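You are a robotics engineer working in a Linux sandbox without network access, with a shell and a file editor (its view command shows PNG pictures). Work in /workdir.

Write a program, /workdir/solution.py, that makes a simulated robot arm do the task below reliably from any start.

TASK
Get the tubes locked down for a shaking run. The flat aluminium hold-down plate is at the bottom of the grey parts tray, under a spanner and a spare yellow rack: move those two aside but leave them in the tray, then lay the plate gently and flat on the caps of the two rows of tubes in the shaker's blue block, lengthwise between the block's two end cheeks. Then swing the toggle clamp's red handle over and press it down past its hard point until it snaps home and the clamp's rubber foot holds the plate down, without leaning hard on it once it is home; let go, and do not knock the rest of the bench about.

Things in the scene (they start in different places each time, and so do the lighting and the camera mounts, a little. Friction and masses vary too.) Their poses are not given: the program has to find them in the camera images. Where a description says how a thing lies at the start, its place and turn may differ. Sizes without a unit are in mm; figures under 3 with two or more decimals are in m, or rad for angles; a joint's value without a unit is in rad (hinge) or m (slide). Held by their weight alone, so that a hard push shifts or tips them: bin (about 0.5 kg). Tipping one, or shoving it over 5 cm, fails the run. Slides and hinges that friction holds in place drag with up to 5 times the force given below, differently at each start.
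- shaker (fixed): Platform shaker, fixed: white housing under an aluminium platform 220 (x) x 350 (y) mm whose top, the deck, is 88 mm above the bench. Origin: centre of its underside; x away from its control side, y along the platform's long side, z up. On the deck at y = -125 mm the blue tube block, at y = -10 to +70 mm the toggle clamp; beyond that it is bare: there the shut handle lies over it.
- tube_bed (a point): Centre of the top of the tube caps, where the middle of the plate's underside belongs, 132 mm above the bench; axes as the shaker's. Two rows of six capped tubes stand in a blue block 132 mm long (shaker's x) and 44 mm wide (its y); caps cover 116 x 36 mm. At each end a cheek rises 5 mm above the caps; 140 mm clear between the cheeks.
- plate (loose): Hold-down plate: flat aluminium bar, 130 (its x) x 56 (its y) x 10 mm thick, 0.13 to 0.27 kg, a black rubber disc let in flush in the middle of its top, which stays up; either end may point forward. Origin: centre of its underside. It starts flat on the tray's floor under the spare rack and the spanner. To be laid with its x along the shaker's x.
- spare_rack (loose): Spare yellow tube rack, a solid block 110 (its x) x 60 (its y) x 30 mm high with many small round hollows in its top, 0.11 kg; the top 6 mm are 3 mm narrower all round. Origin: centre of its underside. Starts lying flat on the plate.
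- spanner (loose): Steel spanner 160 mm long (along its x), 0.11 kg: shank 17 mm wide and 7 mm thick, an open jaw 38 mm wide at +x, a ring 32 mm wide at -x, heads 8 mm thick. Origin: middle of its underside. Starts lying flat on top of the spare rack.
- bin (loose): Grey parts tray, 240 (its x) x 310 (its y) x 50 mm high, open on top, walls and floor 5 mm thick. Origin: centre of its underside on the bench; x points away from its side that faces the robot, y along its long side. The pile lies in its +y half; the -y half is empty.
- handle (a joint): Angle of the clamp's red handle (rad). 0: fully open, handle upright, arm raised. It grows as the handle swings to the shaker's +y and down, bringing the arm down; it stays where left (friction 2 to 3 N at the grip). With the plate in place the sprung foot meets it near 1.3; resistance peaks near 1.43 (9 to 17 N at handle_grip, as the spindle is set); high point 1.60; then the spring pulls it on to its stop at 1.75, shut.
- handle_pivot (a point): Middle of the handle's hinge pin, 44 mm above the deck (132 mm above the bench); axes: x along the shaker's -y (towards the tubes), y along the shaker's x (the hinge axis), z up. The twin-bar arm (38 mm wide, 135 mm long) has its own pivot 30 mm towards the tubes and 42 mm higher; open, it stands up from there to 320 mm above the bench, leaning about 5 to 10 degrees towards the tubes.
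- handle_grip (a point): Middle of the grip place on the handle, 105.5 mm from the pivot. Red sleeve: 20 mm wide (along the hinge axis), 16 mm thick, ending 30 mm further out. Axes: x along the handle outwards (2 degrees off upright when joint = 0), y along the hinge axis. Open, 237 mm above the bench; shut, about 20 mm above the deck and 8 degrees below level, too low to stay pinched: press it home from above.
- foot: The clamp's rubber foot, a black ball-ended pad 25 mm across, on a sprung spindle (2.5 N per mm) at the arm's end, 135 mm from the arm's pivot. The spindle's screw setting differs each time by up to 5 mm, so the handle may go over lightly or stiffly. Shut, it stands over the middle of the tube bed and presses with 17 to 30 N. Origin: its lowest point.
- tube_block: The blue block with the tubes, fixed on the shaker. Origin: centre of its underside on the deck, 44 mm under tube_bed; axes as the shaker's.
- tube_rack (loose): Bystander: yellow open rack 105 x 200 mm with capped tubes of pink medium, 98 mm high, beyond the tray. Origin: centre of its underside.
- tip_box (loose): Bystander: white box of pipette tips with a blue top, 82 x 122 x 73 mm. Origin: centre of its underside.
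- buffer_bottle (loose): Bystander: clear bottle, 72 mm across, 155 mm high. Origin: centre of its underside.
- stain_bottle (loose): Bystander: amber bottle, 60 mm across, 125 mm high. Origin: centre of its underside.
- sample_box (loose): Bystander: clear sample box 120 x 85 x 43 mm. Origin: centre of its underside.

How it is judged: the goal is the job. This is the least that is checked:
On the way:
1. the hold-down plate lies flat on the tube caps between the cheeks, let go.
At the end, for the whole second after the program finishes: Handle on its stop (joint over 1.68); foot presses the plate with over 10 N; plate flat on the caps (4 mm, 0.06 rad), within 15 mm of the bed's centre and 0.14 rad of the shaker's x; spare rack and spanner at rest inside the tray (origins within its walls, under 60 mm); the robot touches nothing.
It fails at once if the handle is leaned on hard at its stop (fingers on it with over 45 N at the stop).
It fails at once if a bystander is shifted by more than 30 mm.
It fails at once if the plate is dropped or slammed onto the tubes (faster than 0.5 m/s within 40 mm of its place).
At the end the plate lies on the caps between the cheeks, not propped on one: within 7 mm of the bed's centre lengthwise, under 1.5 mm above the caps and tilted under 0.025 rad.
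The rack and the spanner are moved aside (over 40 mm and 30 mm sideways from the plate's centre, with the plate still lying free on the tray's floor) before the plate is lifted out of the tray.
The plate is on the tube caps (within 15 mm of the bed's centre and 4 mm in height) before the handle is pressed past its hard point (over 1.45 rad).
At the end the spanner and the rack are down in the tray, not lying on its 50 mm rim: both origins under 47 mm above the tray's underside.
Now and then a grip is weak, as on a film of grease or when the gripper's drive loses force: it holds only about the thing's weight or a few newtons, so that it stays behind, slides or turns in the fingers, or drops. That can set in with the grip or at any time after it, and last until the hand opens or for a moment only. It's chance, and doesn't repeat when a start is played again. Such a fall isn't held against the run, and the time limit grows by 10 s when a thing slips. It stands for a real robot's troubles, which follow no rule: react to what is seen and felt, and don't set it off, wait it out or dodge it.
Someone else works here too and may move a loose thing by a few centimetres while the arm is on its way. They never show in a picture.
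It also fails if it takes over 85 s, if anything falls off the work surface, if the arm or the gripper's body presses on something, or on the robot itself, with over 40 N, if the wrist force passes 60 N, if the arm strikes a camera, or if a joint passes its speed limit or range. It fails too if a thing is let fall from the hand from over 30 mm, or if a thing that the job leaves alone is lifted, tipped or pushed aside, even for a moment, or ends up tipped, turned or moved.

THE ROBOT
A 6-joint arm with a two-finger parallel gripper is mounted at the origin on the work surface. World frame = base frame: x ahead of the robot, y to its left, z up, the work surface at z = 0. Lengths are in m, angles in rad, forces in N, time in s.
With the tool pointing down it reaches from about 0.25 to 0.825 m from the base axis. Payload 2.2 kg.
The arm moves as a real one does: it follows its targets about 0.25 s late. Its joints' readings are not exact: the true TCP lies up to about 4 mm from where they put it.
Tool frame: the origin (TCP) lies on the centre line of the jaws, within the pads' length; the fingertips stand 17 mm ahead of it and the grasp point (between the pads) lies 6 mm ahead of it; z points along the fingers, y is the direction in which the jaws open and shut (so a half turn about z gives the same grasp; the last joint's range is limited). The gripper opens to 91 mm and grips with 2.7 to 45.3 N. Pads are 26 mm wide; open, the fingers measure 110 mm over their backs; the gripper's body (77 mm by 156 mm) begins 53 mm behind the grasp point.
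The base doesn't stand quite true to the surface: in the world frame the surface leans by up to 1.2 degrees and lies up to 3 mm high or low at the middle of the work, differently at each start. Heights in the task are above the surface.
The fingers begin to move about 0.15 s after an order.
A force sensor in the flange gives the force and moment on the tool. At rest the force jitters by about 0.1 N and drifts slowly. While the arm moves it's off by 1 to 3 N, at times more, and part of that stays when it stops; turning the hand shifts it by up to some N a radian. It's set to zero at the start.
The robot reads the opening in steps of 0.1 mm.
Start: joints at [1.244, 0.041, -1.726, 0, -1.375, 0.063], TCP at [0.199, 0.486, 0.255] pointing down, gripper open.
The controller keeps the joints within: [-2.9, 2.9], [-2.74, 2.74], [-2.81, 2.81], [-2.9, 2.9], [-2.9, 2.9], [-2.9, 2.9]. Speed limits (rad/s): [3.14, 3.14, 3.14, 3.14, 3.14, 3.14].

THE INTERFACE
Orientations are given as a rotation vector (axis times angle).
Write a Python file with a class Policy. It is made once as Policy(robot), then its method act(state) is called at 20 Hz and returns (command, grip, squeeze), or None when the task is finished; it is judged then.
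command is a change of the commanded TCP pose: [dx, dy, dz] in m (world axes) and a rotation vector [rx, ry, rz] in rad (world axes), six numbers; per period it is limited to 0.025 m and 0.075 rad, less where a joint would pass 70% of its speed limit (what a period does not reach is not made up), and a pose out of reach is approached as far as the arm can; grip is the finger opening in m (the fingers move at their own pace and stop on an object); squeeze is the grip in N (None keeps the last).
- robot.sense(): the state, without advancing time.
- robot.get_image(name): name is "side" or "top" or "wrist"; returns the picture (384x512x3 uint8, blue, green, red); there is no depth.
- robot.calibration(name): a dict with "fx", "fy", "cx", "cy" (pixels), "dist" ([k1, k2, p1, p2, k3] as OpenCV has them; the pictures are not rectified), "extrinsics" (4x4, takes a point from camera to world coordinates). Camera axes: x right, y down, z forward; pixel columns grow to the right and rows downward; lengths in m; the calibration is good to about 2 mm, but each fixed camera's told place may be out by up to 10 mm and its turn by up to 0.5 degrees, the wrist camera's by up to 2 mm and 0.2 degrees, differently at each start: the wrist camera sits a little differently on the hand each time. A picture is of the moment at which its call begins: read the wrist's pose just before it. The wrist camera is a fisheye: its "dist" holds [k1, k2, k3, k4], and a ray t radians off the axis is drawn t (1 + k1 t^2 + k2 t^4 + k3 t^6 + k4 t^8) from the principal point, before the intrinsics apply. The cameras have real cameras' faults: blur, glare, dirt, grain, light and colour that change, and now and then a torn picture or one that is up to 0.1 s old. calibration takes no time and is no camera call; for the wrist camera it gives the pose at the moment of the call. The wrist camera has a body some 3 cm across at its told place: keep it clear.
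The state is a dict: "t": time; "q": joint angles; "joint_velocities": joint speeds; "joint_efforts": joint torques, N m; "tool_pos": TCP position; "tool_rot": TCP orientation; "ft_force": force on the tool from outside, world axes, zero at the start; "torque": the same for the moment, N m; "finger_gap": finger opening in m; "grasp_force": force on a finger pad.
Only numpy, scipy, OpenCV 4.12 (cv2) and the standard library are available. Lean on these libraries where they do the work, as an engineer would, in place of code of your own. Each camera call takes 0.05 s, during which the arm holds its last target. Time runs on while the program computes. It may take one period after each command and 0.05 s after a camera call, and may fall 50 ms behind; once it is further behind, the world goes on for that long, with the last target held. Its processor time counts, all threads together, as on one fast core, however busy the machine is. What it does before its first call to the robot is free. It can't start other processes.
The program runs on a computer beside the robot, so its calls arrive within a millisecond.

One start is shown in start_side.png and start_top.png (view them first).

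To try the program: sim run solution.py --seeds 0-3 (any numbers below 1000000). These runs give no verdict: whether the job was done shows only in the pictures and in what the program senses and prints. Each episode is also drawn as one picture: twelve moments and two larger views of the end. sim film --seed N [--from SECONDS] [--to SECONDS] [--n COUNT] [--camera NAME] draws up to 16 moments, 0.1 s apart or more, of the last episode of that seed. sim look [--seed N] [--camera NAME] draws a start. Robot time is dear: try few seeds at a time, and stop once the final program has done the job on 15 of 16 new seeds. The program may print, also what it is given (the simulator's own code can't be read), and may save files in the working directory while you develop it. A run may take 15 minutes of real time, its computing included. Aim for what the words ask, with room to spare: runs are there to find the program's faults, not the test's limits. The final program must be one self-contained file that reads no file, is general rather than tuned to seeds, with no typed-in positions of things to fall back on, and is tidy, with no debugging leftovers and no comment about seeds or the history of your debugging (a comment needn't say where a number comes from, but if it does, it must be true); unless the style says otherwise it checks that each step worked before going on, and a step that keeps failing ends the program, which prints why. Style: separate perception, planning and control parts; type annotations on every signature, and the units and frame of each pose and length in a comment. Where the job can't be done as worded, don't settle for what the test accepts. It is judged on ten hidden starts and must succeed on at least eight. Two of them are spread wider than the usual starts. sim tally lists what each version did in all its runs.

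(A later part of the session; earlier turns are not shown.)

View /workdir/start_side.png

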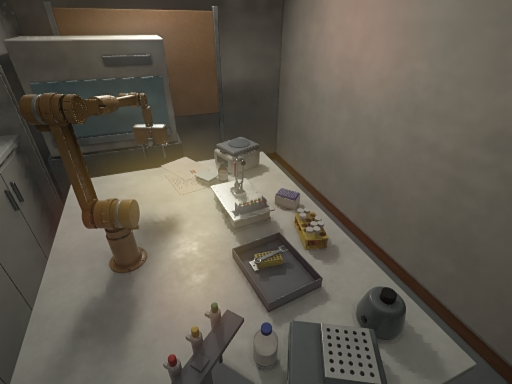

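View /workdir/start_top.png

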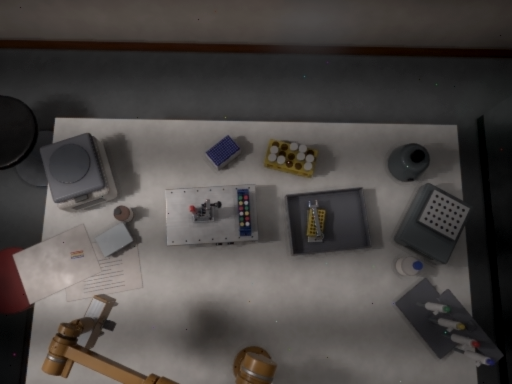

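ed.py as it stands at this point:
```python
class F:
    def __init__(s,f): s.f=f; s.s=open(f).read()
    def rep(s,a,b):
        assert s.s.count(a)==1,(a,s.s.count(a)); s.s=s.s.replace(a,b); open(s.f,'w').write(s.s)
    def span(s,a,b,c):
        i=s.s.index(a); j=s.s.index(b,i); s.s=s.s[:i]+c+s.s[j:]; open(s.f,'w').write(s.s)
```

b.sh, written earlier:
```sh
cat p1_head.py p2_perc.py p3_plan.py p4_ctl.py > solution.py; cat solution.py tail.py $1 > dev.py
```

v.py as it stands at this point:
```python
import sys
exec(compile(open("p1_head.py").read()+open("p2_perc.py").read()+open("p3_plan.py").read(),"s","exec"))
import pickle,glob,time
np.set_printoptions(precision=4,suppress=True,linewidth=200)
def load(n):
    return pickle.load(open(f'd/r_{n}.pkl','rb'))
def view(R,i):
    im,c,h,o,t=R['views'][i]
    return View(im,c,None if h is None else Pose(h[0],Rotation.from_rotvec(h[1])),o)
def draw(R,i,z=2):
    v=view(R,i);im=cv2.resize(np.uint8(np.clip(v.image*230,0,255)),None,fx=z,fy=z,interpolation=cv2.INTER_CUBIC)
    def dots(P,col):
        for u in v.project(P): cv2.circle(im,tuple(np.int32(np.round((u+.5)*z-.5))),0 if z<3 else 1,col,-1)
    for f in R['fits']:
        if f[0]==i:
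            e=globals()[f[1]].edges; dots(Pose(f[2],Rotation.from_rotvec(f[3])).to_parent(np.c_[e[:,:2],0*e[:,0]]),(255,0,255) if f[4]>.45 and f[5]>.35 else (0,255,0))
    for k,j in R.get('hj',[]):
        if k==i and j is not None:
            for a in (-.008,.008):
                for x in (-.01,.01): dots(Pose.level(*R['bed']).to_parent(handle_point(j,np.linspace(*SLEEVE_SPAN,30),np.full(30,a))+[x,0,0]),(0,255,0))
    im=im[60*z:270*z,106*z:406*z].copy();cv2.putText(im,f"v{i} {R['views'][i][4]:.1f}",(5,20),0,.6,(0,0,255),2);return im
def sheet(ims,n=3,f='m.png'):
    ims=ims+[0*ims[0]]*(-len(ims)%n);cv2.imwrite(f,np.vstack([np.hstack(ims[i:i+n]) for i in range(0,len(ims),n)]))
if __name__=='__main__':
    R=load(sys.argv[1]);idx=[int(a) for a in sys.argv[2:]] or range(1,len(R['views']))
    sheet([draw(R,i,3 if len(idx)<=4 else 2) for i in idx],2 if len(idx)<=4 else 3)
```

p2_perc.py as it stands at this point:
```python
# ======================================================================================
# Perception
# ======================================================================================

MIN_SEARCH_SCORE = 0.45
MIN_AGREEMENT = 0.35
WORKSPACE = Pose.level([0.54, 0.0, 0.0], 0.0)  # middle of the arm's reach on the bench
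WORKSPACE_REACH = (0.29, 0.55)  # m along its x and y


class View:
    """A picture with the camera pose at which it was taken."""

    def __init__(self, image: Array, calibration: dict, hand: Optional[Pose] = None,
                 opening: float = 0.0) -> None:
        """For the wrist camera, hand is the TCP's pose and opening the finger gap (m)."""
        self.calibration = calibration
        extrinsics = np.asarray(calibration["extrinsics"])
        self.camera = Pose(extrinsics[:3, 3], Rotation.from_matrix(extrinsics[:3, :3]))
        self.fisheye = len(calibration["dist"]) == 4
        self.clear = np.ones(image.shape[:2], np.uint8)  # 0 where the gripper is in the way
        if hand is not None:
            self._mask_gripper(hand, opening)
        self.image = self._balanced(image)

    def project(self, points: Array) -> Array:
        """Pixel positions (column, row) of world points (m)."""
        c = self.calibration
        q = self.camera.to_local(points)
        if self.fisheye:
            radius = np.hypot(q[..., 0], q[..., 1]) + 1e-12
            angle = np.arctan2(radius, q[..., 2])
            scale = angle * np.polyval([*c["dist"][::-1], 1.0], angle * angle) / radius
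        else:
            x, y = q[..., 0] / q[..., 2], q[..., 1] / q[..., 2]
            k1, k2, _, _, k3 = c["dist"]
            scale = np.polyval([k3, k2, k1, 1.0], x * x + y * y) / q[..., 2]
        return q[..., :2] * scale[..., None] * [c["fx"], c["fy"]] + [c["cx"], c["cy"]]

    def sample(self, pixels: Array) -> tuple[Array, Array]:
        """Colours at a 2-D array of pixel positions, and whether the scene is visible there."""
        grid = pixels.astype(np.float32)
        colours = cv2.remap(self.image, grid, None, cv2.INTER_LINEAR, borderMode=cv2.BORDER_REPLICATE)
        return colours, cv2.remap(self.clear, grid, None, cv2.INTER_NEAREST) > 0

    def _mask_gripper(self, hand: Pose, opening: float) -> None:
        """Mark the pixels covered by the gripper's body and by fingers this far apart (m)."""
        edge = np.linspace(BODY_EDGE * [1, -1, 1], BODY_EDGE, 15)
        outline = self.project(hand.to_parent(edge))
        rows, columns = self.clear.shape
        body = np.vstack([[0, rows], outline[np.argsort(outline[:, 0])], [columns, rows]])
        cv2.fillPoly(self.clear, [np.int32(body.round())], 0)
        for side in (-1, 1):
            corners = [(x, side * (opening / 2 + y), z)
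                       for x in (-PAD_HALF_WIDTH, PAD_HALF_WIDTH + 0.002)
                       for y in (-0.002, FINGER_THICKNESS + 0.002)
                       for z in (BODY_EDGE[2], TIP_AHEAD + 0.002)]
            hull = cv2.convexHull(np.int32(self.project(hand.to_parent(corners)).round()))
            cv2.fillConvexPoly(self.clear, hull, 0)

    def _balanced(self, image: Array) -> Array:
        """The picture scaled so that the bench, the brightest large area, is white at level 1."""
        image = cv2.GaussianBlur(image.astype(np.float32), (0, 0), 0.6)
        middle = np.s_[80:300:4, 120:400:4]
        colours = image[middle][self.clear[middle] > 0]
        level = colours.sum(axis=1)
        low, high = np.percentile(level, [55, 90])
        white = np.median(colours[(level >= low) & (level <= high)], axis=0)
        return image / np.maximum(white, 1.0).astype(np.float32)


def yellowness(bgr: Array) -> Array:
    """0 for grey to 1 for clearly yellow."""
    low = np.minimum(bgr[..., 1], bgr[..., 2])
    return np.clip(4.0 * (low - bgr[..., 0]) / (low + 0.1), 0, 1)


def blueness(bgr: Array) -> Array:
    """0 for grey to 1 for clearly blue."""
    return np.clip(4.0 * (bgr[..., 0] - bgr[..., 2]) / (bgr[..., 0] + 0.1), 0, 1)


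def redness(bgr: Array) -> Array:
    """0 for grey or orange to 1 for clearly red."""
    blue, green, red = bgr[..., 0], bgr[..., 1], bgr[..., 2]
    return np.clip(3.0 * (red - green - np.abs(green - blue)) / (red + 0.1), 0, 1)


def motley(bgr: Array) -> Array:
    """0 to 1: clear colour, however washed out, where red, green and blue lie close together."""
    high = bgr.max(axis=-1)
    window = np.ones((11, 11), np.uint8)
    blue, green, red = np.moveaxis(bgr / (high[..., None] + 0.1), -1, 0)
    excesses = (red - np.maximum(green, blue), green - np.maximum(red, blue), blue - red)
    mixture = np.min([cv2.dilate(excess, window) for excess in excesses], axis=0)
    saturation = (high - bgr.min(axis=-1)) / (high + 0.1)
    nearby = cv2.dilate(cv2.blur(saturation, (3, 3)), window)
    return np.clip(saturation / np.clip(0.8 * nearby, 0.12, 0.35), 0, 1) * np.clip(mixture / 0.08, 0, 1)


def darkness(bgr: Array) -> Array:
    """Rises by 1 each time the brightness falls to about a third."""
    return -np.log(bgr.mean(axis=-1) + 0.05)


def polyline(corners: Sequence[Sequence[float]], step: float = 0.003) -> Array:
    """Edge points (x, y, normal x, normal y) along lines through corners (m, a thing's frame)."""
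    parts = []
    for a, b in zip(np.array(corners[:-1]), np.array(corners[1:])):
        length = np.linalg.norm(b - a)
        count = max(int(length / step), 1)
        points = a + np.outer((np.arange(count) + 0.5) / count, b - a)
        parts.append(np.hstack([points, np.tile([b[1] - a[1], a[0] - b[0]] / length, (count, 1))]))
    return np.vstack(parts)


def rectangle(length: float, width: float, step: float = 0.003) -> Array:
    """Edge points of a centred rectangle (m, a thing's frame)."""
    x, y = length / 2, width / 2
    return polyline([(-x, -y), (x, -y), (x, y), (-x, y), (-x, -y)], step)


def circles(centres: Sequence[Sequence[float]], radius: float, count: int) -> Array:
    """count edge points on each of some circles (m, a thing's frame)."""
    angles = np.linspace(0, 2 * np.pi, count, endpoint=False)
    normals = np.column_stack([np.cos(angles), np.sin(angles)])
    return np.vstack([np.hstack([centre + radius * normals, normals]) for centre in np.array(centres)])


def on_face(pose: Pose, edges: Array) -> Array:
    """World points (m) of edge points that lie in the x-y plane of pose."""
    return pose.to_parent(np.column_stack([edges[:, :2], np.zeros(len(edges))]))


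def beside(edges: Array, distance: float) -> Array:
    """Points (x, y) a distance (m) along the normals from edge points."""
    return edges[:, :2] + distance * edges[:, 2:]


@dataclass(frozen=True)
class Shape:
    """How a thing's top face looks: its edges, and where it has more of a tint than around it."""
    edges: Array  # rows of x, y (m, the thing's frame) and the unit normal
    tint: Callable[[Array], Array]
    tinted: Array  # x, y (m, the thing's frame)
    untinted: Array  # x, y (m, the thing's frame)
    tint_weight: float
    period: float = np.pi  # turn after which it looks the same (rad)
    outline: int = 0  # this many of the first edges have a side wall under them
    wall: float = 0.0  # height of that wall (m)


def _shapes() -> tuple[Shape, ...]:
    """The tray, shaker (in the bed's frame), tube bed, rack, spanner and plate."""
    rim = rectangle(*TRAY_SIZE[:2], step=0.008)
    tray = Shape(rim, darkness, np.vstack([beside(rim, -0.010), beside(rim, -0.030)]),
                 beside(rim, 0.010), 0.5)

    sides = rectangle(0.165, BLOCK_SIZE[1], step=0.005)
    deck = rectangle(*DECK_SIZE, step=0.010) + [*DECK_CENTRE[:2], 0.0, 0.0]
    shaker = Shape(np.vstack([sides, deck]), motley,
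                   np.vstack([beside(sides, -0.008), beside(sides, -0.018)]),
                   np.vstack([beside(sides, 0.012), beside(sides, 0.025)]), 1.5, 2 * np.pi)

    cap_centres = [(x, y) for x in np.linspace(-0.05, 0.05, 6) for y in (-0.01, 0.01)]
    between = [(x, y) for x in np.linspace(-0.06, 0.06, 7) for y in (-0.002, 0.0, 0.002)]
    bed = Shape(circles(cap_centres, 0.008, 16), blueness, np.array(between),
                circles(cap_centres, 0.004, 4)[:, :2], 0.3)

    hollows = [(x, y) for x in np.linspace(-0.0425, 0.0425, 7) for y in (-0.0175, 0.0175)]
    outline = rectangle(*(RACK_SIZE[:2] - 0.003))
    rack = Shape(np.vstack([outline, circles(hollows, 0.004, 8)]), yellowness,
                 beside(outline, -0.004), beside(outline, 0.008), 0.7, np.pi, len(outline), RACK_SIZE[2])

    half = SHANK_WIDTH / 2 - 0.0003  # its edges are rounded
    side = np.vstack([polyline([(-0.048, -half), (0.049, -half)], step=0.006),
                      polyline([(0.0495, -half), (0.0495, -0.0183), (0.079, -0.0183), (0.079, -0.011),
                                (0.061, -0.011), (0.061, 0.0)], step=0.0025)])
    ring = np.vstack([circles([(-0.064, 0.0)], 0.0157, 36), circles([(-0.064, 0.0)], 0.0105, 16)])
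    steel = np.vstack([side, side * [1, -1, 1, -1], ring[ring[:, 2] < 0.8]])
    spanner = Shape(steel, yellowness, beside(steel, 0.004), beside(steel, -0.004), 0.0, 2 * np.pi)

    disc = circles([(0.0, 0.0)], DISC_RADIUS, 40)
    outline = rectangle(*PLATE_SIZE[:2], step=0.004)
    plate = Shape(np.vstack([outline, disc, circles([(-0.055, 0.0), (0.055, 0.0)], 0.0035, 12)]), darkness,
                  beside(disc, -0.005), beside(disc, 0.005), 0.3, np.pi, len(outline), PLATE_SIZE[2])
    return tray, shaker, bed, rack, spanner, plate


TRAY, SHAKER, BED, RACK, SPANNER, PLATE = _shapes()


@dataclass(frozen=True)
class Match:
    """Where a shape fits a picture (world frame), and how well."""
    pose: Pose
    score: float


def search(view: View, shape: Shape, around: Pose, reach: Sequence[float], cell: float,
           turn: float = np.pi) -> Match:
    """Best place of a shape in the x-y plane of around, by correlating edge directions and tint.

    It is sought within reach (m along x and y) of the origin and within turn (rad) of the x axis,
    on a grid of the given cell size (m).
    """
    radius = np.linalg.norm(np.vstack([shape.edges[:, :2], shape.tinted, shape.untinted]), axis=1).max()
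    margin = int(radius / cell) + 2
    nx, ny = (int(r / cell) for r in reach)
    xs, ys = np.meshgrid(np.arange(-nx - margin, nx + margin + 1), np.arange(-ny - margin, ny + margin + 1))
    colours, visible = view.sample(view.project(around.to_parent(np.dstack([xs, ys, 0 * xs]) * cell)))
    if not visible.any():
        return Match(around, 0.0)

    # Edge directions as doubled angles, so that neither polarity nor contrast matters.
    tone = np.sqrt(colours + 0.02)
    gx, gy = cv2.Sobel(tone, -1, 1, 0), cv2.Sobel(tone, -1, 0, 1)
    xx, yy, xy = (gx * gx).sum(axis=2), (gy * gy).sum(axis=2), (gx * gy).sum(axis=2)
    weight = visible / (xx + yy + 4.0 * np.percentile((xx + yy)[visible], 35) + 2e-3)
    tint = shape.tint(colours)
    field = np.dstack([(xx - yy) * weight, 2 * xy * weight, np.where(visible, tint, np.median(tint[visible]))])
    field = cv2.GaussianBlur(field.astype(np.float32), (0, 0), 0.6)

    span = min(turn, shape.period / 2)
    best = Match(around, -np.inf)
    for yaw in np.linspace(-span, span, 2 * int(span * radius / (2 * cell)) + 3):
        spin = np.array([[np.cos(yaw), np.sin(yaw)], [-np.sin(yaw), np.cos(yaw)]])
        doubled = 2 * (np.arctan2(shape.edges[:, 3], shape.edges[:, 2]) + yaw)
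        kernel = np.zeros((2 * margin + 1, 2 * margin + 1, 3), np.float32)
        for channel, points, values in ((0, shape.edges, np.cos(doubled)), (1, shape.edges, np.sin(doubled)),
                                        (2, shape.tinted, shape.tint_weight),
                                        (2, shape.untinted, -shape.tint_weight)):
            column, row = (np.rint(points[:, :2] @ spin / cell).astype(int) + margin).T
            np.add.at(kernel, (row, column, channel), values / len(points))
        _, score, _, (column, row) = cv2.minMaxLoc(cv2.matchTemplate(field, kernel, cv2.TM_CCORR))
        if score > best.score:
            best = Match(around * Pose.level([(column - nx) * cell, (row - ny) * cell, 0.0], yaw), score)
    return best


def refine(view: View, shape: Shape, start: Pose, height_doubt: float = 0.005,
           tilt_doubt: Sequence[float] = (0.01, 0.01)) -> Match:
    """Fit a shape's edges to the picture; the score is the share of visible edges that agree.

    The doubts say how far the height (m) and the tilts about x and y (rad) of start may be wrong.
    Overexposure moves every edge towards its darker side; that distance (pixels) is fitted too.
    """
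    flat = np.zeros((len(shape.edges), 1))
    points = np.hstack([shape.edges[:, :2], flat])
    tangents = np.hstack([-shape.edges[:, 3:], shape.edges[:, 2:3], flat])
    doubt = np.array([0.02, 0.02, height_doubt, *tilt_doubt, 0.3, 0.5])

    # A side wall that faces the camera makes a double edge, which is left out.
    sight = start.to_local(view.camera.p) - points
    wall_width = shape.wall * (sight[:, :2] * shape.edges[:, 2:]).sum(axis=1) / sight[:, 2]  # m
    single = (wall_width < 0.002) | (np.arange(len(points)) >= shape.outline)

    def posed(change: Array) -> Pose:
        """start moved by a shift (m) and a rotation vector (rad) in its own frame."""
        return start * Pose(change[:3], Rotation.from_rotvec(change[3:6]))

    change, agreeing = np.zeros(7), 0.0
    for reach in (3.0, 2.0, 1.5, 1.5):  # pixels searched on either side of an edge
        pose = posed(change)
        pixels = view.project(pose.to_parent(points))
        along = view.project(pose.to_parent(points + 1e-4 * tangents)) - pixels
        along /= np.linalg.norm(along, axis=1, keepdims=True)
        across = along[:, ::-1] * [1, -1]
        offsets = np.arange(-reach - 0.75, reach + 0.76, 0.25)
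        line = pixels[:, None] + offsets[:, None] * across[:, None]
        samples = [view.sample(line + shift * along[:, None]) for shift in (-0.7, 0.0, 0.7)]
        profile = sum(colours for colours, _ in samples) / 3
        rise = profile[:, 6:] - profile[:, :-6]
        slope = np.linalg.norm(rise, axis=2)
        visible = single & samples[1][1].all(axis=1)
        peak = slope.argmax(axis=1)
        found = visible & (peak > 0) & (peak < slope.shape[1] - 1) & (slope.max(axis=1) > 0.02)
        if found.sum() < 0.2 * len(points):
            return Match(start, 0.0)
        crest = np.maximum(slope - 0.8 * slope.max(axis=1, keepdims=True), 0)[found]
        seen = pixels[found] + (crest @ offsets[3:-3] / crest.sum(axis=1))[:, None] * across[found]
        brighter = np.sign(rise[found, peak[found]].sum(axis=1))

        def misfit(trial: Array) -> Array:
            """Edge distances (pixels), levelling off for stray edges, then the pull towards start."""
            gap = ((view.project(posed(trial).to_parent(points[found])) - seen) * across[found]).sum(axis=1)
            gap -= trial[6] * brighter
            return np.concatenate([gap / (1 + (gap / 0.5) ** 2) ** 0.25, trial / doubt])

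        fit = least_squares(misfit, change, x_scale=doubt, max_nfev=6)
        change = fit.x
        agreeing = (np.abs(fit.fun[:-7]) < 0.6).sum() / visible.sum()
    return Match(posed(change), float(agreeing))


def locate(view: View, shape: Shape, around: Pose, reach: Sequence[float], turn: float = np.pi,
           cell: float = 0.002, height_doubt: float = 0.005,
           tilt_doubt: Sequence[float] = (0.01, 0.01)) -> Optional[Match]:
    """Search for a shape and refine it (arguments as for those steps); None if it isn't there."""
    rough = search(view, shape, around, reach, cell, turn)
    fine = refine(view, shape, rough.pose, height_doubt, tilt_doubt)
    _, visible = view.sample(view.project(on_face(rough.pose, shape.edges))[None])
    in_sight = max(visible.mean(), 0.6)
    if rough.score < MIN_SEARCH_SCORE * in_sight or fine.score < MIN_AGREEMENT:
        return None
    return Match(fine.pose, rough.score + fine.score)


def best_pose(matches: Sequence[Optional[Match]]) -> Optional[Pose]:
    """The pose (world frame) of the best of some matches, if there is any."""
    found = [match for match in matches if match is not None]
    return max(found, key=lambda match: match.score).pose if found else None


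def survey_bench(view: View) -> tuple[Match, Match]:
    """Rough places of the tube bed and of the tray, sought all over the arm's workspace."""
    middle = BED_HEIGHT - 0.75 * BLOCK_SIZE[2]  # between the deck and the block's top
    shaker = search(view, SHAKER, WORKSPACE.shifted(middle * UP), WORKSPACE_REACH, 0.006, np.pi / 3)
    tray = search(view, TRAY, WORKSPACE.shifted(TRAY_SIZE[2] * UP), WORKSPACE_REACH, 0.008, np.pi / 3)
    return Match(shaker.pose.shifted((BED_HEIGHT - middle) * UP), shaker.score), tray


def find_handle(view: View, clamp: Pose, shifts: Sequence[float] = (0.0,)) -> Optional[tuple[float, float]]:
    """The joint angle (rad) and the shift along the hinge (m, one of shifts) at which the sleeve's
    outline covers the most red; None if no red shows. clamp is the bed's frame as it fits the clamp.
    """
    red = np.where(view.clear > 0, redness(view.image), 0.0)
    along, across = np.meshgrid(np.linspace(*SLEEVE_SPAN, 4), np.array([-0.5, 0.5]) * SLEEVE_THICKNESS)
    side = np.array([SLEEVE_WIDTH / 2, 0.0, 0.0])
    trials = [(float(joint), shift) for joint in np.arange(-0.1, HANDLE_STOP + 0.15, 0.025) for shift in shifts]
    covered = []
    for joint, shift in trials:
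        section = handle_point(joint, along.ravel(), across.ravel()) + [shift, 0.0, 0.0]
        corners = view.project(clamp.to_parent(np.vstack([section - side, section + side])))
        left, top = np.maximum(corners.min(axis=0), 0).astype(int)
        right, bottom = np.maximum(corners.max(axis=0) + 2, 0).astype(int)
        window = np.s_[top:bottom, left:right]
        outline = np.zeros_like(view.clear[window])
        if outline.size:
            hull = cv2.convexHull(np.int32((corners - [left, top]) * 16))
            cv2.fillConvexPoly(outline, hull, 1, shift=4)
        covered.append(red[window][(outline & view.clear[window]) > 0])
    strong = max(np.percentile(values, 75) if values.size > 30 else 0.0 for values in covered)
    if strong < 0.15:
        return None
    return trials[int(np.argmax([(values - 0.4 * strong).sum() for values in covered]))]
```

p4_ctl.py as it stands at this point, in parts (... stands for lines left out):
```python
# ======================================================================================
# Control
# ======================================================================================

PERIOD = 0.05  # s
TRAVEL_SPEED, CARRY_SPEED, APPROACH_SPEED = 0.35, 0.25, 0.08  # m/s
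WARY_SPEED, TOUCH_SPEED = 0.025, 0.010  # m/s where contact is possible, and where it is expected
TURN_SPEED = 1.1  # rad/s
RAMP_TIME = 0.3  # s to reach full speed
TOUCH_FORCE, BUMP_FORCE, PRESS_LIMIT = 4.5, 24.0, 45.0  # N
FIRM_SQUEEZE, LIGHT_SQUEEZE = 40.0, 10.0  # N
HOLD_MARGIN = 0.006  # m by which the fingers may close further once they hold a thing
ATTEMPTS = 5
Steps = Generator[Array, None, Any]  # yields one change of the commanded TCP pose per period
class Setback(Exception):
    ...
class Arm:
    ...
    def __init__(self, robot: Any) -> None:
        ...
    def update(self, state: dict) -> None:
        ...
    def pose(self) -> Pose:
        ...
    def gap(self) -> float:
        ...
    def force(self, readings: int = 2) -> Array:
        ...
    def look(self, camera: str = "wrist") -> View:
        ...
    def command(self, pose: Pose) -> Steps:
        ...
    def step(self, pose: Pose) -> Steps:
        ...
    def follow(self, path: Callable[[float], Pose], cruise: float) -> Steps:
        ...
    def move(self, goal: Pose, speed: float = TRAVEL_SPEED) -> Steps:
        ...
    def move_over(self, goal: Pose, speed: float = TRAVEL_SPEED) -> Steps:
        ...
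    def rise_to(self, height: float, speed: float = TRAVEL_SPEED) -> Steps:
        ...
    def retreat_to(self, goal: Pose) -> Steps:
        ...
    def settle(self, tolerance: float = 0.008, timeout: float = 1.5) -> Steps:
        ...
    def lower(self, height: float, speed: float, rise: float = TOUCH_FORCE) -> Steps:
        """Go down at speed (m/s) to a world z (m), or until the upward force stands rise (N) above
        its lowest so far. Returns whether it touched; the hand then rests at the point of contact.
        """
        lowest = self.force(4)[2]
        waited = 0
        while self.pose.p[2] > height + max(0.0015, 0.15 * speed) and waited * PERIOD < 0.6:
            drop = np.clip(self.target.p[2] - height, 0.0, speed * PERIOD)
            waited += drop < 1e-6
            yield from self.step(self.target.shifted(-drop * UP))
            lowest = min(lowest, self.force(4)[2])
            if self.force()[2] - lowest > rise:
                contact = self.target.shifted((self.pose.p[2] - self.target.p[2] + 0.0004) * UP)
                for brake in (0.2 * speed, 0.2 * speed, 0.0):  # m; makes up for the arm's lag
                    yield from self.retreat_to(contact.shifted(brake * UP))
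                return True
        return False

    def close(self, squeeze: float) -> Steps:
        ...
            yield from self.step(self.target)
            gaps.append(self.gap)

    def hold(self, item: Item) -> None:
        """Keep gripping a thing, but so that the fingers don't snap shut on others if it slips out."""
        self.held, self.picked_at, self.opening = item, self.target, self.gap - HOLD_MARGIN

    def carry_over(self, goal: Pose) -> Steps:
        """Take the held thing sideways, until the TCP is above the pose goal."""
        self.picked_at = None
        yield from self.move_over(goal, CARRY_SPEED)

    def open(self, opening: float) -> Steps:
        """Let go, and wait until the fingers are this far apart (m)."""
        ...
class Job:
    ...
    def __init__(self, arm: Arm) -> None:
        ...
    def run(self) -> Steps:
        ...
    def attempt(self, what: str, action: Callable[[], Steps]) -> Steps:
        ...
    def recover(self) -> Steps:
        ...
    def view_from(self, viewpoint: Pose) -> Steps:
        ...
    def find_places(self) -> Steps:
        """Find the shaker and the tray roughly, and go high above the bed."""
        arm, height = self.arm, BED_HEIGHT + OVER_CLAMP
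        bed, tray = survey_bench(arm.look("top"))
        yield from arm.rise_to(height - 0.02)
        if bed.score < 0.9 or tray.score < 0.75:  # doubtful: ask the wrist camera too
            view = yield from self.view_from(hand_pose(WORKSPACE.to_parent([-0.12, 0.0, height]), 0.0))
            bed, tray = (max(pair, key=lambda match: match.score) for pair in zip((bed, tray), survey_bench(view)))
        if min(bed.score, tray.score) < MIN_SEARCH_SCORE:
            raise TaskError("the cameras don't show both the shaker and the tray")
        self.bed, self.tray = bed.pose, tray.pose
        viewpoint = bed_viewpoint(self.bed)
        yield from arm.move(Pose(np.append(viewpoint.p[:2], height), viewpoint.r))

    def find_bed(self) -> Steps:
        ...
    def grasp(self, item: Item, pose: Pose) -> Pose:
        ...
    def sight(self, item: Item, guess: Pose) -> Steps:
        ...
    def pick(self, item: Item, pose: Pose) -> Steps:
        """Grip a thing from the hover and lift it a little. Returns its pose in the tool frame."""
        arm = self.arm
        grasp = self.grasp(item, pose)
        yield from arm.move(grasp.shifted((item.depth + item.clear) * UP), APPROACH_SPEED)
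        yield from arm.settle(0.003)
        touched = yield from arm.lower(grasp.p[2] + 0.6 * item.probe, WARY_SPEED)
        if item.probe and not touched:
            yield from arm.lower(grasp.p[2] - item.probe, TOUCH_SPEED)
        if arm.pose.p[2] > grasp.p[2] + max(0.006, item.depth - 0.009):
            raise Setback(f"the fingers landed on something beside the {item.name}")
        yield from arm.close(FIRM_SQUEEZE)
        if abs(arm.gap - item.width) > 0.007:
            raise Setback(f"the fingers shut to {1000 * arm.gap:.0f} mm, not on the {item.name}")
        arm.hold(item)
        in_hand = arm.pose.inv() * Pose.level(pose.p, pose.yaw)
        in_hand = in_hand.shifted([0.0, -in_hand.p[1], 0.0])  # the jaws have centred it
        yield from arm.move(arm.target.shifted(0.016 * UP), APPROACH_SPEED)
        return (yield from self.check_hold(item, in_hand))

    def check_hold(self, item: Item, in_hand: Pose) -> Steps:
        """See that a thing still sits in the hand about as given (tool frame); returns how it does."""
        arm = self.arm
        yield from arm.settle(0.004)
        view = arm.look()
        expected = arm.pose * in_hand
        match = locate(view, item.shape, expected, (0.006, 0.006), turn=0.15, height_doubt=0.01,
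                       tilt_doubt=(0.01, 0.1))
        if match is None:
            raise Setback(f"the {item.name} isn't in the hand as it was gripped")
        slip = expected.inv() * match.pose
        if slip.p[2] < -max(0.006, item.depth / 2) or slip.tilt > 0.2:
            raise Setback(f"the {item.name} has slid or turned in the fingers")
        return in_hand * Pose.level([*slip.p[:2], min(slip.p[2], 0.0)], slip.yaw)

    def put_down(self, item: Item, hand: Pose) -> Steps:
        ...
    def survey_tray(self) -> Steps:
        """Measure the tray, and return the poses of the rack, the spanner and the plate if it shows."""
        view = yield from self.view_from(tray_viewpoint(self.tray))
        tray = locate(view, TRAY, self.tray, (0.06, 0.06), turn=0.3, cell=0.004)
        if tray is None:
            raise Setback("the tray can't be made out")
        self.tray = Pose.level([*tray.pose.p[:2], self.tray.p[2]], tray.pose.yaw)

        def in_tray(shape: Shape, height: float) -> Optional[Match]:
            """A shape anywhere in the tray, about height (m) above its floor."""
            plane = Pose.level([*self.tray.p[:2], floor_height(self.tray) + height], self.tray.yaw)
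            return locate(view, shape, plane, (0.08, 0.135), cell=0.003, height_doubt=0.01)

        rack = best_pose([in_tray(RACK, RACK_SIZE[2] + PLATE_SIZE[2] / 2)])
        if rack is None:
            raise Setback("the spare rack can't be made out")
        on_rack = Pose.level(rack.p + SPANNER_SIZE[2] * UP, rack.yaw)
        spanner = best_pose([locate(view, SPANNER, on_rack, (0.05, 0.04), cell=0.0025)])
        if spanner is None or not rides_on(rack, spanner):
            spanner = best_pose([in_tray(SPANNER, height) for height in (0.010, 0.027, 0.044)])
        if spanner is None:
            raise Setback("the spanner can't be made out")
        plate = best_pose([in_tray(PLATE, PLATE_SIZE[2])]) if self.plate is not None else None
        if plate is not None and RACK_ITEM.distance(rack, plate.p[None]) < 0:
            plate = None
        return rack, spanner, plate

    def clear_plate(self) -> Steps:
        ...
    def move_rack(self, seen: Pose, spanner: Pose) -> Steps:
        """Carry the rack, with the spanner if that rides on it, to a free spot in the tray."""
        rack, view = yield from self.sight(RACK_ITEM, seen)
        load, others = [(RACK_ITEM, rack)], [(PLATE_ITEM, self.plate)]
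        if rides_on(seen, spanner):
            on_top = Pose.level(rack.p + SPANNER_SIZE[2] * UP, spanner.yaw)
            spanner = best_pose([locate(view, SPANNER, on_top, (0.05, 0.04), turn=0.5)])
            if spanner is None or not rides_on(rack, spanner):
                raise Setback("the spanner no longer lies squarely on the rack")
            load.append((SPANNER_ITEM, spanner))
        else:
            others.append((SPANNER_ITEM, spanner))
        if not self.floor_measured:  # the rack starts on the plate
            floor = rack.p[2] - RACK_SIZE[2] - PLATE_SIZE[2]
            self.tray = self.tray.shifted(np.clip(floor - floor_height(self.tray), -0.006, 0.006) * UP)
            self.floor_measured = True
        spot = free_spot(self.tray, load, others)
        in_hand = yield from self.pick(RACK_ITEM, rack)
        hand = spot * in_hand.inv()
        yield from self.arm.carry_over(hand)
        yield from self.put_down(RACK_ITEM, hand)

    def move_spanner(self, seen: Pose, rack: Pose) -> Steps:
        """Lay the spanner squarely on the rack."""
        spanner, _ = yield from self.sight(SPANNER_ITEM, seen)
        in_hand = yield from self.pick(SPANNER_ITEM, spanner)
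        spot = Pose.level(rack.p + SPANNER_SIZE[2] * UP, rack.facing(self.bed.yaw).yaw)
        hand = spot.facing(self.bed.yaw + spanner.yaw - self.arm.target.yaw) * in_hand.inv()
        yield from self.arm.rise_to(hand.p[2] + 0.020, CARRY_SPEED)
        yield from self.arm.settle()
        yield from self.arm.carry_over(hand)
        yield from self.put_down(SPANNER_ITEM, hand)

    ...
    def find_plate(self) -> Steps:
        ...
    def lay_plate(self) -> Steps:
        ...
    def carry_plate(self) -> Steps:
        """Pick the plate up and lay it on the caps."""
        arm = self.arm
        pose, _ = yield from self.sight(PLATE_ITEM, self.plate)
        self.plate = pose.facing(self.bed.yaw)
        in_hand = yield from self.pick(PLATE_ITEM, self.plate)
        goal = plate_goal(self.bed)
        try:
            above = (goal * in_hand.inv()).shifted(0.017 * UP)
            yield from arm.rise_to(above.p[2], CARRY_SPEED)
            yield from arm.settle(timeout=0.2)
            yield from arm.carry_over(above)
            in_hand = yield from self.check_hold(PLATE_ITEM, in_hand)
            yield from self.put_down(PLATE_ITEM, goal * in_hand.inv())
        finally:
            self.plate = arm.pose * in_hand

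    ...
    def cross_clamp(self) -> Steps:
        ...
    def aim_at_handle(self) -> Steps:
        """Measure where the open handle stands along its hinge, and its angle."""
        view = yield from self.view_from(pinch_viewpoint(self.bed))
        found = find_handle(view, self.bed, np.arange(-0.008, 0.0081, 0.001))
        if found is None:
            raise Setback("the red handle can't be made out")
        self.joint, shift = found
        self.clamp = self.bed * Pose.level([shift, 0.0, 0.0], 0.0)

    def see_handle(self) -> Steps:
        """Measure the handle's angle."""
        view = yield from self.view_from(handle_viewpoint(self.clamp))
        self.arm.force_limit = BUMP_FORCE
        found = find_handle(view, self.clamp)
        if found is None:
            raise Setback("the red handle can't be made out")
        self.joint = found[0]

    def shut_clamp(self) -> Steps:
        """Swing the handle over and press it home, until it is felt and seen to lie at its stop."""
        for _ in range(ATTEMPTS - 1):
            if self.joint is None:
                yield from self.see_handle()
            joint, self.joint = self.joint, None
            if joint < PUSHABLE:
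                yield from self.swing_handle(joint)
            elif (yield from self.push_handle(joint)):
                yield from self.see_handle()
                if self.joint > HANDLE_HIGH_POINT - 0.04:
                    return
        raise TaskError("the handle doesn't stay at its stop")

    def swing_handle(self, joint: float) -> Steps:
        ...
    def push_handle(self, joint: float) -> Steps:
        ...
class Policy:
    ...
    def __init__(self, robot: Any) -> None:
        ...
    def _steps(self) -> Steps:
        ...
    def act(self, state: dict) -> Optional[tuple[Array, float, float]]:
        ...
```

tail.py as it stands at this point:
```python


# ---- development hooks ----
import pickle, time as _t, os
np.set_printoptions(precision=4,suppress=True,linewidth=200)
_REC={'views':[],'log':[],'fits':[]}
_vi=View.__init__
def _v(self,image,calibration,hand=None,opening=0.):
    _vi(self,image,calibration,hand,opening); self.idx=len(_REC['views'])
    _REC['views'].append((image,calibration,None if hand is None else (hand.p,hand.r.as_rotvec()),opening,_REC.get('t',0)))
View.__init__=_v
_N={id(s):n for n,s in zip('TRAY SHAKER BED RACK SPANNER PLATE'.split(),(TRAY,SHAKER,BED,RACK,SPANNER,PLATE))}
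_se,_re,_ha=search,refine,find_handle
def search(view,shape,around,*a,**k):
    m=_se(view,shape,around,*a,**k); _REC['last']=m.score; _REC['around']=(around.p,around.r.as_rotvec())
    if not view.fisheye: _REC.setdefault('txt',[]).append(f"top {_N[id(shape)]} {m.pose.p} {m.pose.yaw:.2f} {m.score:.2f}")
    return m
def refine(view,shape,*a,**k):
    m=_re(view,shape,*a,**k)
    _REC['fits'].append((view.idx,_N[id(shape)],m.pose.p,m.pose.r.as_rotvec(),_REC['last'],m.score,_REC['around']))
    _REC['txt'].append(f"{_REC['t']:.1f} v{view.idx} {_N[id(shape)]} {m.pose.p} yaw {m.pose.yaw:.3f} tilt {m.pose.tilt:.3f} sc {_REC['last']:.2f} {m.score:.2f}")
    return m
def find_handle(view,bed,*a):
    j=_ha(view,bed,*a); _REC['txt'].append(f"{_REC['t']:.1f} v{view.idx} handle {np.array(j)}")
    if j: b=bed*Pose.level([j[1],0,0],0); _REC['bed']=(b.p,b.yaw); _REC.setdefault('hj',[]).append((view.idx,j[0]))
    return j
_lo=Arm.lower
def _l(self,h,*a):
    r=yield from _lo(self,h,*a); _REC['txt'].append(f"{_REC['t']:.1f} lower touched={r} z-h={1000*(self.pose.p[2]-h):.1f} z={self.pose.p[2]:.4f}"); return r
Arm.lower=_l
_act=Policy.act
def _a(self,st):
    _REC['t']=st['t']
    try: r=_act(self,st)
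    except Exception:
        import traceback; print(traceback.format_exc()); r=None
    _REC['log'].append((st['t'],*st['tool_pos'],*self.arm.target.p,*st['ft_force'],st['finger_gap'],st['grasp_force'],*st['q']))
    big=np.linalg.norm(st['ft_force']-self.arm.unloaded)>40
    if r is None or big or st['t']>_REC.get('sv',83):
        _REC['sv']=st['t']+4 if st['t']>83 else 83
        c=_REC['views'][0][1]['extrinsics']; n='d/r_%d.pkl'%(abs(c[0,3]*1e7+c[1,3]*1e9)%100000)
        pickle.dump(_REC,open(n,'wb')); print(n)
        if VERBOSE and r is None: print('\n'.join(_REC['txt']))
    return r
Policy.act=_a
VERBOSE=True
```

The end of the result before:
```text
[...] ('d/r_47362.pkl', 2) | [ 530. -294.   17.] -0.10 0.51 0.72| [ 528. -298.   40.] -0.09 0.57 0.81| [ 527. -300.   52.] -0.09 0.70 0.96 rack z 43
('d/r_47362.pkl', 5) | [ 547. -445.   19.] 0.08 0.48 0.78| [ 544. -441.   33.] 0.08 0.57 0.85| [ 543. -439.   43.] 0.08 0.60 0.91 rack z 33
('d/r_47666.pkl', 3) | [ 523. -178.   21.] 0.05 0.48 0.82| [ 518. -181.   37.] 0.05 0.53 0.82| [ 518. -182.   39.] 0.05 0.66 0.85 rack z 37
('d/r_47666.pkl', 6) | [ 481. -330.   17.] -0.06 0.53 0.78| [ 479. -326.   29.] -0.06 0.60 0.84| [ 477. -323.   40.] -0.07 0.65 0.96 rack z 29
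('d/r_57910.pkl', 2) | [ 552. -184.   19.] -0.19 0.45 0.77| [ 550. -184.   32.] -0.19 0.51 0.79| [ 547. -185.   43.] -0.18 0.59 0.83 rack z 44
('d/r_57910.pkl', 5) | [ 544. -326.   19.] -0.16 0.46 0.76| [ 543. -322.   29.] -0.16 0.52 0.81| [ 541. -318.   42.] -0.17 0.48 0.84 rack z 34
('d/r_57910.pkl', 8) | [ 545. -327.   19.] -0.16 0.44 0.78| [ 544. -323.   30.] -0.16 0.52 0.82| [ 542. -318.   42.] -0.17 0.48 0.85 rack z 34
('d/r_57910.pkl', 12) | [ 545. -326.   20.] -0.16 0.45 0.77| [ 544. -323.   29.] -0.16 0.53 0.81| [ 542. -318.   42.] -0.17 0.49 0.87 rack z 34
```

```bash
cd /workdir; python3 - <<'E'
from ed import F
f=F('p2_perc.py')
f.rep("    spanner = Shape(steel, yellowness, beside(steel, 0.004), beside(steel, -0.004), 0.0, 2 * np.pi)","    spanner = Shape(steel, yellowness, np.empty((0, 2)), polyline([(-0.045, 0.0), (0.045, 0.0)])[:, :2], 0.2,\n                    period=2 * np.pi, least_score=0.3)")
f.rep("    wall: float = 0.0  # height of that wall (m)\n","    wall: float = 0.0  # height of that wall (m)\n    least_score: float = 0.45  # a search that scores less hasn't found it\n")
f.rep("values / len(points))","values / max(len(points), 1))")
f.rep("MIN_SEARCH_SCORE = 0.45\n","")
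f.rep("MIN_SEARCH_SCORE * in_sight","shape.least_score * in_sight")
f.rep("0.7, np.pi, len(outline), RACK_SIZE[2])","0.7, outline=len(outline), wall=RACK_SIZE[2])")
f.rep("0.3, np.pi, len(outline), PLATE_SIZE[2])","0.3, outline=len(outline), wall=PLATE_SIZE[2])")
f.rep("1.5, 2 * np.pi)","1.5, period=2 * np.pi)")
f.rep("def find_handle(view: View, clamp: Pose, shifts: Sequence[float] = (0.0,))","def find_handle(view: View, clamp: Pose, play: float)")
f.rep("(m, one of shifts)","(m, at most play)")
f.rep("    trials = [(float(joint), shift) for joint in np.arange(-0.1, HANDLE_STOP + 0.15, 0.025) for shift in shifts]","    trials = [(float(joint), float(shift)) for joint in np.arange(-0.1, HANDLE_STOP + 0.15, 0.025)\n              for shift in np.arange(-play, play + 0.0005, 0.001)]")
f=F('p4_ctl.py')
f.rep("min(bed.score, tray.score) < MIN_SEARCH_SCORE","bed.score < SHAKER.least_score or tray.score < TRAY.least_score")
f.rep("np.arange(-0.008, 0.0081, 0.001))","play=0.008)")
f.rep("find_handle(view, self.clamp)","find_handle(view, self.clamp, play=0.004)")
f.rep("HANDLE_HIGH_POINT - 0.04:","HANDLE_HIGH_POINT:")
f.span("        spanner = best_pose([locate(view, SPANNER, on_rack","        if spanner is None:\n            raise",'''        matches = [locate(view, SPANNER, on_rack, (0.05, 0.04), cell=0.0025)]
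        if matches[0] is None or matches[0].score < 1.25 or not rides_on(rack, matches[0].pose):
            matches += [in_tray(SPANNER, height) for height in (0.010, 0.022, 0.040)]
        spanner = best_pose(matches)
''')
f.rep("cell=0.003, height_doubt=0.01)","cell=0.0025, height_doubt=0.01)")
f.rep("max(0.006, item.depth - 0.009):","max(item.probe, item.depth - 0.009):")
f.rep('''        in_hand = arm.pose.inv() * Pose.level(pose.p, pose.yaw)
        in_hand = in_hand.shifted([0.0, -in_hand.p[1], 0.0])  # the jaws have centred it
''','''        in_hand = arm.pose.inv() * Pose.level(pose.p, arm.pose.yaw).facing(pose.yaw)
        in_hand = in_hand.shifted([0.0, -in_hand.p[1], 0.0])  # the jaws have squared and centred it
''')
f.rep("min(slip.p[2], 0.0)], slip.yaw)","min(slip.p[2], 0.0)], 0.0)")
f.rep("turn=0.15, height","turn=0.05, height")
f.rep("def carry_over(self, goal: Pose) -> Steps:\n        \"\"\"Take the held thing sideways, until","def carry_over(self, goal: Pose, speed: float) -> Steps:\n        \"\"\"Take the held thing sideways at speed (m/s), until")
f.rep("self.move_over(goal, CARRY_SPEED)","self.move_over(goal, speed)")
f.s=f.s.replace("carry_over(hand)","carry_over(hand, CARRY_SPEED / 2)")
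f.rep("carry_over(above)","carry_over(above, CARRY_SPEED)")
f.rep("0.35, 0.25, 0.08","0.35, 0.28, 0.08")
f.rep("for brake in (0.2 * speed, 0.2 * speed, 0.0):  # m; makes up for the arm's lag","for brake in (0.003, 0.003, 0.003, 0.003, 0.0):  # m; overcomes the arm's lag and friction")
f=F('tail.py')
f.rep("def find_handle(view,bed,*a):\n    j=_ha(view,bed,*a)","def find_handle(view,bed,**a):\n    j=_ha(view,bed,**a)")
E
sed -i "s/^MODES=.*/MODES={31952:'spanner_off'}/" inj.py; sh b.sh inj.py; sim run dev.py --seeds 0,5,6,7 | grep -v TRAY
```

```text
seed 0: ran (85.61 s, 2.46 s of it while the program computed)
  peaks (forces smoothed over 0.04 s; joint_speed as a share of its limit): {'wrist_N': 16.74, 'joint_speed': 0.45}
  printed:
    d/r_31952.pkl
    Plate laid and clamp shut at 84.1 s
    d/r_31952.pkl
    top SHAKER [0.534 0.024 0.099] -0.15 0.92
    4.6 v1 BED [0.5178 0.0215 0.1337] yaw -0.198 tilt 0.002 sc 0.92 0.89
    6.2 v2 RACK [ 0.4637 -0.1448  0.0439] yaw -0.312 tilt 0.003 sc 0.97 0.84
    6.2 v2 SPANNER [ 0.4724 -0.1472  0.054 ] yaw -0.375 tilt 0.004 sc 0.60 0.92
    8.0 v3 RACK [ 0.4635 -0.1453  0.0455] yaw -0.317 tilt 0.004 sc 1.08 0.82
    8.0 v3 SPANNER [ 0.4731 -0.1473  0.0518] yaw -0.370 tilt 0.005 sc 0.52 0.88
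    10.7 lower touched=False z-h=3.4 z=0.0439
    12.3 v4 RACK [ 0.4636 -0.1462  0.0624] yaw -0.309 tilt 0.033 sc 0.57 0.98
    17.2 lower touched=True z-h=10.3 z=0.0298
    19.9 v5 RACK [ 0.4638 -0.2882  0.0303] yaw 0.071 tilt 0.004 sc 0.90 0.85
    19.9 v5 SPANNER [ 0.4744 -0.2869  0.0341] yaw 0.008 tilt 0.001 sc 0.63 0.86
    19.9 v5 PLATE [ 0.4558 -0.1374  0.0141] yaw -0.188 tilt 0.002 sc 0.98 1.00
    21.8 v6 SPANNER [ 0.4732 -0.286   0.0412] yaw 0.012 tilt 0.003 sc 0.61 0.88
    24.3 lower touched=False z-h=3.5 z=0.0613
    25.7 lower touched=True z-h=9.8 z=0.0500
    27.3 v7 SPANNER [ 0.4722 -0.2858  0.0522] yaw 0.030 tilt 0.011 sc 0.33 0.88
    31.9 lower touched=True z-h=8.0 z=0.0316
    34.4 v8 RACK [ 0.4639 -0.298   0.0319] yaw 0.065 tilt 0.003 sc 1.00 0.98
    34.4 v8 SPANNER [ 0.4932 -0.3296  0.0388] yaw 0.077 tilt 0.000 sc 0.31 0.45
    34.4 v8 SPANNER [ 0.4578 -0.1367  0.0136] yaw 0.069 tilt 0.001 sc 0.48 0.72
    34.4 v8 SPANNER [ 0.4563 -0.1388  0.0239] yaw 0.071 tilt 0.002 sc 0.53 0.75
    34.4 v8 SPANNER [ 0.4563 -0.139   0.0253] yaw 0.071 tilt 0.001 sc 0.41 0.73
    34.4 v8 PLATE [ 0.4547 -0.1273  0.0128] yaw -0.190 tilt 0.001 sc 0.63 0.76
    36.8 v9 SPANNER [ 0.4567 -0.1392  0.0229] yaw 0.071 tilt 0.003 sc 0.58 0.74
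    39.5 lower touched=False z-h=3.5 z=0.0430
    40.8 lower touched=True z-h=10.0 z=0.0319
    42.4 v10 SPANNER [ 0.4564 -0.1385  0.0415] yaw 0.068 tilt 0.031 sc 0.28 0.73
    47.2 lower touched=True z-h=13.9 z=0.0498
    49.9 v11 RACK [ 0.463  -0.2889  0.0289] yaw 0.060 tilt 0.003 sc 0.81 0.83
    49.9 v11 SPANNER [ 0.4632 -0.2897  0.0336] yaw 0.070 tilt 0.001 sc 0.63 0.83
    49.9 v11 PLATE [ 0.4561 -0.1378  0.0142] yaw -0.181 tilt 0.002 sc 0.98 1.00
    52.1 v12 PLATE [ 0.4559 -0.139   0.0149] yaw -0.177 tilt 0.001 sc 0.94 1.00
    53.6 lower touched=False z-h=3.5 z=0.0325
    54.7 lower touched=True z-h=6.6 z=0.0244
    56.3 v13 PLATE [ 0.4555 -0.139   0.0321] yaw -0.176 tilt 0.014 sc 0.81 1.00
    59.0 v14 PLATE [0.5177 0.0211 0.1615] yaw -0.196 tilt 0.001 sc 0.75 0.97
    62.0 lower touched=True z-h=11.2 z=0.1531
    63.9 v15 PLATE [0.5196 0.0225 0.1429] yaw -0.200 tilt 0.004 sc 0.90 0.84
    67.9 v16 handle [-0.  0.]
    74.9 v17 handle [0.85 0.  ]
    80.3 lower touched=False z-h=4.0 z=0.1534
    82.2 lower touched=True z-h=19.2 z=0.1372
    84.1 v18 handle [1.8   0.002]
seed 5: ran (56.23 s, 1.12 s of it while the program computed)
  peaks (forces smoothed over 0.04 s; joint_speed as a share of its limit): {'wrist_N': 20.67, 'joint_speed': 0.45}
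  printed:
    Plate laid and clamp shut at 54.7 s
    d/r_26891.pkl
    top SHAKER [0.558 0.054 0.099] -0.07 1.35
    4.6 v1 BED [0.5508 0.0506 0.1286] yaw -0.091 tilt 0.003 sc 0.84 0.94
    6.6 v2 RACK [ 0.5606 -0.2627  0.0367] yaw -0.136 tilt 0.002 sc 0.98 0.79
    6.6 v2 SPANNER [ 0.5581 -0.2623  0.0445] yaw -0.435 tilt 0.002 sc 0.60 0.77
    8.2 v3 RACK [ 0.5601 -0.2624  0.0372] yaw -0.133 tilt 0.004 sc 1.06 0.77
    8.2 v3 SPANNER [ 0.5576 -0.2635  0.0404] yaw -0.424 tilt 0.001 sc 0.48 0.78
    10.9 lower touched=False z-h=3.4 z=0.0356
    12.5 v4 RACK [ 0.5602 -0.2626  0.0541] yaw -0.134 tilt 0.013 sc 0.48 0.73
    18.0 lower touched=True z-h=9.0 z=0.0201
    20.7 v5 RACK [ 0.5492 -0.4254  0.0213] yaw -0.143 tilt 0.001 sc 0.82 0.78
    20.7 v5 SPANNER [ 0.5483 -0.4271  0.0234] yaw -0.442 tilt 0.001 sc 0.57 0.82
    20.7 v5 PLATE [ 0.56   -0.2674  0.0046] yaw -0.275 tilt 0.001 sc 1.13 1.00
    22.8 v6 PLATE [ 0.5595 -0.2686  0.0056] yaw -0.273 tilt 0.002 sc 0.98 1.00
    24.3 lower touched=False z-h=3.5 z=0.0232
    25.2 lower touched=True z-h=8.9 z=0.0175
    26.6 v7 PLATE [ 0.5575 -0.2676  0.0207] yaw -0.269 tilt 0.015 sc 0.84 0.99
    29.8 v8 PLATE [0.5513 0.0502 0.1586] yaw -0.088 tilt 0.003 sc 0.65 0.98
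    32.4 lower touched=True z-h=11.6 z=0.1501
    34.4 v9 PLATE [0.5523 0.0512 0.1386] yaw -0.093 tilt 0.006 sc 1.03 0.91
    38.4 v10 handle [ 0.025 -0.003]
    45.3 v11 handle [0.85  0.001]
    50.7 lower touched=False z-h=5.6 z=0.1499
    52.8 lower touched=True z-h=22.9 z=0.1358
    54.7 v12 handle [1.85  0.003]
seed 6: ran (61.71 s, 1.36 s of it while the program computed)
  peaks (forces smoothed over 0.04 s; joint_speed as a share of its limit): {'wrist_N': 22.76, 'joint_speed': 0.47}
  printed:
    11.5 s, clearing the plate: the grip on the spare rack has gone weak
    Plate laid and clamp shut at 60.3 s
    d/r_58092.pkl
    top SHAKER [0.534 0.018 0.099] 0.00 1.52
    4.6 v1 BED [0.5282 0.0245 0.1355] yaw -0.058 tilt 0.003 sc 0.72 0.91
    6.3 v2 RACK [ 0.5123 -0.1768  0.0461] yaw 0.227 tilt 0.002 sc 0.89 0.88
    6.3 v2 SPANNER [ 0.5032 -0.1853  0.056 ] yaw 0.186 tilt 0.004 sc 0.61 0.98
    8.1 v3 RACK [ 0.5128 -0.1772  0.0484] yaw 0.233 tilt 0.005 sc 0.95 0.78
    8.1 v3 SPANNER [ 0.5047 -0.1852  0.0521] yaw 0.194 tilt 0.002 sc 0.42 0.90
    10.8 lower touched=False z-h=3.4 z=0.0468
    12.2 lower touched=True z-h=24.0 z=0.0444
    14.3 v4 RACK [ 0.5127 -0.1762  0.0464] yaw 0.225 tilt 0.002 sc 0.88 0.91
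    14.3 v4 SPANNER [ 0.5038 -0.1849  0.0563] yaw 0.186 tilt 0.004 sc 0.60 0.98
    14.3 v4 PLATE [ 0.5005 -0.16    0.0204] yaw 0.177 tilt 0.000 sc 0.34 0.56
    16.0 v5 RACK [ 0.5134 -0.1766  0.0487] yaw 0.229 tilt 0.005 sc 0.96 0.76
    16.0 v5 SPANNER [ 0.5049 -0.185   0.0522] yaw 0.195 tilt 0.002 sc 0.42 0.92
    18.7 lower touched=False z-h=3.4 z=0.0470
    20.3 v6 RACK [ 0.514  -0.177   0.0663] yaw 0.228 tilt 0.021 sc 0.41 0.72
    24.9 lower touched=True z-h=11.7 z=0.0341
    27.7 v7 RACK [ 0.5101 -0.3151  0.0337] yaw -0.051 tilt 0.002 sc 0.76 0.74
    27.7 v7 SPANNER [ 0.4997 -0.3194  0.0453] yaw -0.088 tilt 0.003 sc 0.55 0.93
    27.7 v7 PLATE [ 0.5243 -0.1808  0.0139] yaw 0.117 tilt 0.001 sc 0.99 1.00
    29.7 v8 PLATE [ 0.5239 -0.1821  0.0157] yaw 0.121 tilt 0.001 sc 0.93 0.99
    31.2 lower touched=False z-h=3.5 z=0.0333
    32.2 lower touched=True z-h=7.2 z=0.0259
    33.6 v9 PLATE [ 0.5212 -0.1812  0.0305] yaw 0.122 tilt 0.013 sc 0.84 0.98
    36.5 v10 PLATE [0.5287 0.0242 0.1645] yaw -0.051 tilt 0.003 sc 0.69 0.97
    39.3 lower touched=True z-h=9.8 z=0.1536
    41.2 v11 PLATE [0.5295 0.0253 0.1453] yaw -0.063 tilt 0.006 sc 0.81 0.89
    45.2 v12 handle [ 0.1   -0.001]
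    52.0 v13 handle [1.425 0.001]
    56.1 lower touched=False z-h=3.5 z=0.1546
    58.3 lower touched=True z-h=16.4 z=0.1362
    60.2 v14 handle [1.85  0.001]
seed 7: ran (56.43 s, 1.38 s of it while the program computed)
  peaks (forces smoothed over 0.04 s; joint_speed as a share of its limit): {'wrist_N': 20.8, 'joint_speed': 0.45}
  printed:
    Plate laid and clamp shut at 54.9 s
    d/r_29776.pkl
    top SHAKER [0.534 0.054 0.099] -0.07 1.39
    4.6 v1 BED [0.5265 0.0576 0.132 ] yaw -0.112 tilt 0.002 sc 0.82 0.91
    6.6 v2 RACK [ 0.5179 -0.2269  0.0402] yaw -0.002 tilt 0.002 sc 0.99 0.77
    6.6 v2 SPANNER [ 0.5321 -0.2187  0.0402] yaw 0.368 tilt 0.000 sc 0.61 0.85
    8.2 v3 RACK [ 0.5179 -0.2268  0.04  ] yaw 0.011 tilt 0.003 sc 1.08 0.69
    8.2 v3 SPANNER [ 0.5306 -0.2208  0.0463] yaw 0.358 tilt 0.003 sc 0.55 0.84
    10.9 lower touched=False z-h=3.4 z=0.0384
    12.6 v4 RACK [ 0.5186 -0.2261  0.0583] yaw 0.005 tilt 0.047 sc 0.51 0.65
    17.8 lower touched=True z-h=9.5 z=0.0235
    20.6 v5 RACK [ 0.5237 -0.3666  0.0268] yaw 0.089 tilt 0.002 sc 0.87 0.77
    20.6 v5 SPANNER [ 0.5369 -0.3602  0.0273] yaw 0.451 tilt 0.000 sc 0.55 0.80
    20.6 v5 PLATE [ 0.524  -0.2254  0.0076] yaw -0.017 tilt 0.001 sc 1.08 1.00
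    22.7 v6 PLATE [ 0.5238 -0.2266  0.0098] yaw -0.014 tilt 0.002 sc 1.01 1.00
    24.2 lower touched=False z-h=3.5 z=0.0274
    25.2 lower touched=True z-h=7.3 z=0.0200
    26.5 v7 PLATE [ 0.5212 -0.2246  0.0252] yaw -0.009 tilt 0.011 sc 0.85 1.00
    29.7 v8 PLATE [0.5278 0.0575 0.1616] yaw -0.108 tilt 0.001 sc 0.75 0.91
    32.3 lower touched=True z-h=11.4 z=0.1516
    34.3 v9 PLATE [0.5275 0.0585 0.1411] yaw -0.112 tilt 0.001 sc 0.97 0.91
    38.3 v10 handle [ 0.025 -0.001]
    45.2 v11 handle [0.825 0.001]
    50.7 lower touched=False z-h=5.9 z=0.1536
    53.0 lower touched=True z-h=21.0 z=0.1373
    54.8 v12 handle [1.8   0.004]
seed 0 drawn, picture: /workdir/pics/film_23_0.png
seed 5 drawn, picture: /workdir/pics/film_23_5.png
seed 6 drawn, picture: /workdir/pics/film_23_6.png
seed 7 drawn, picture: /workdir/pics/film_23_7.png
4 run
```

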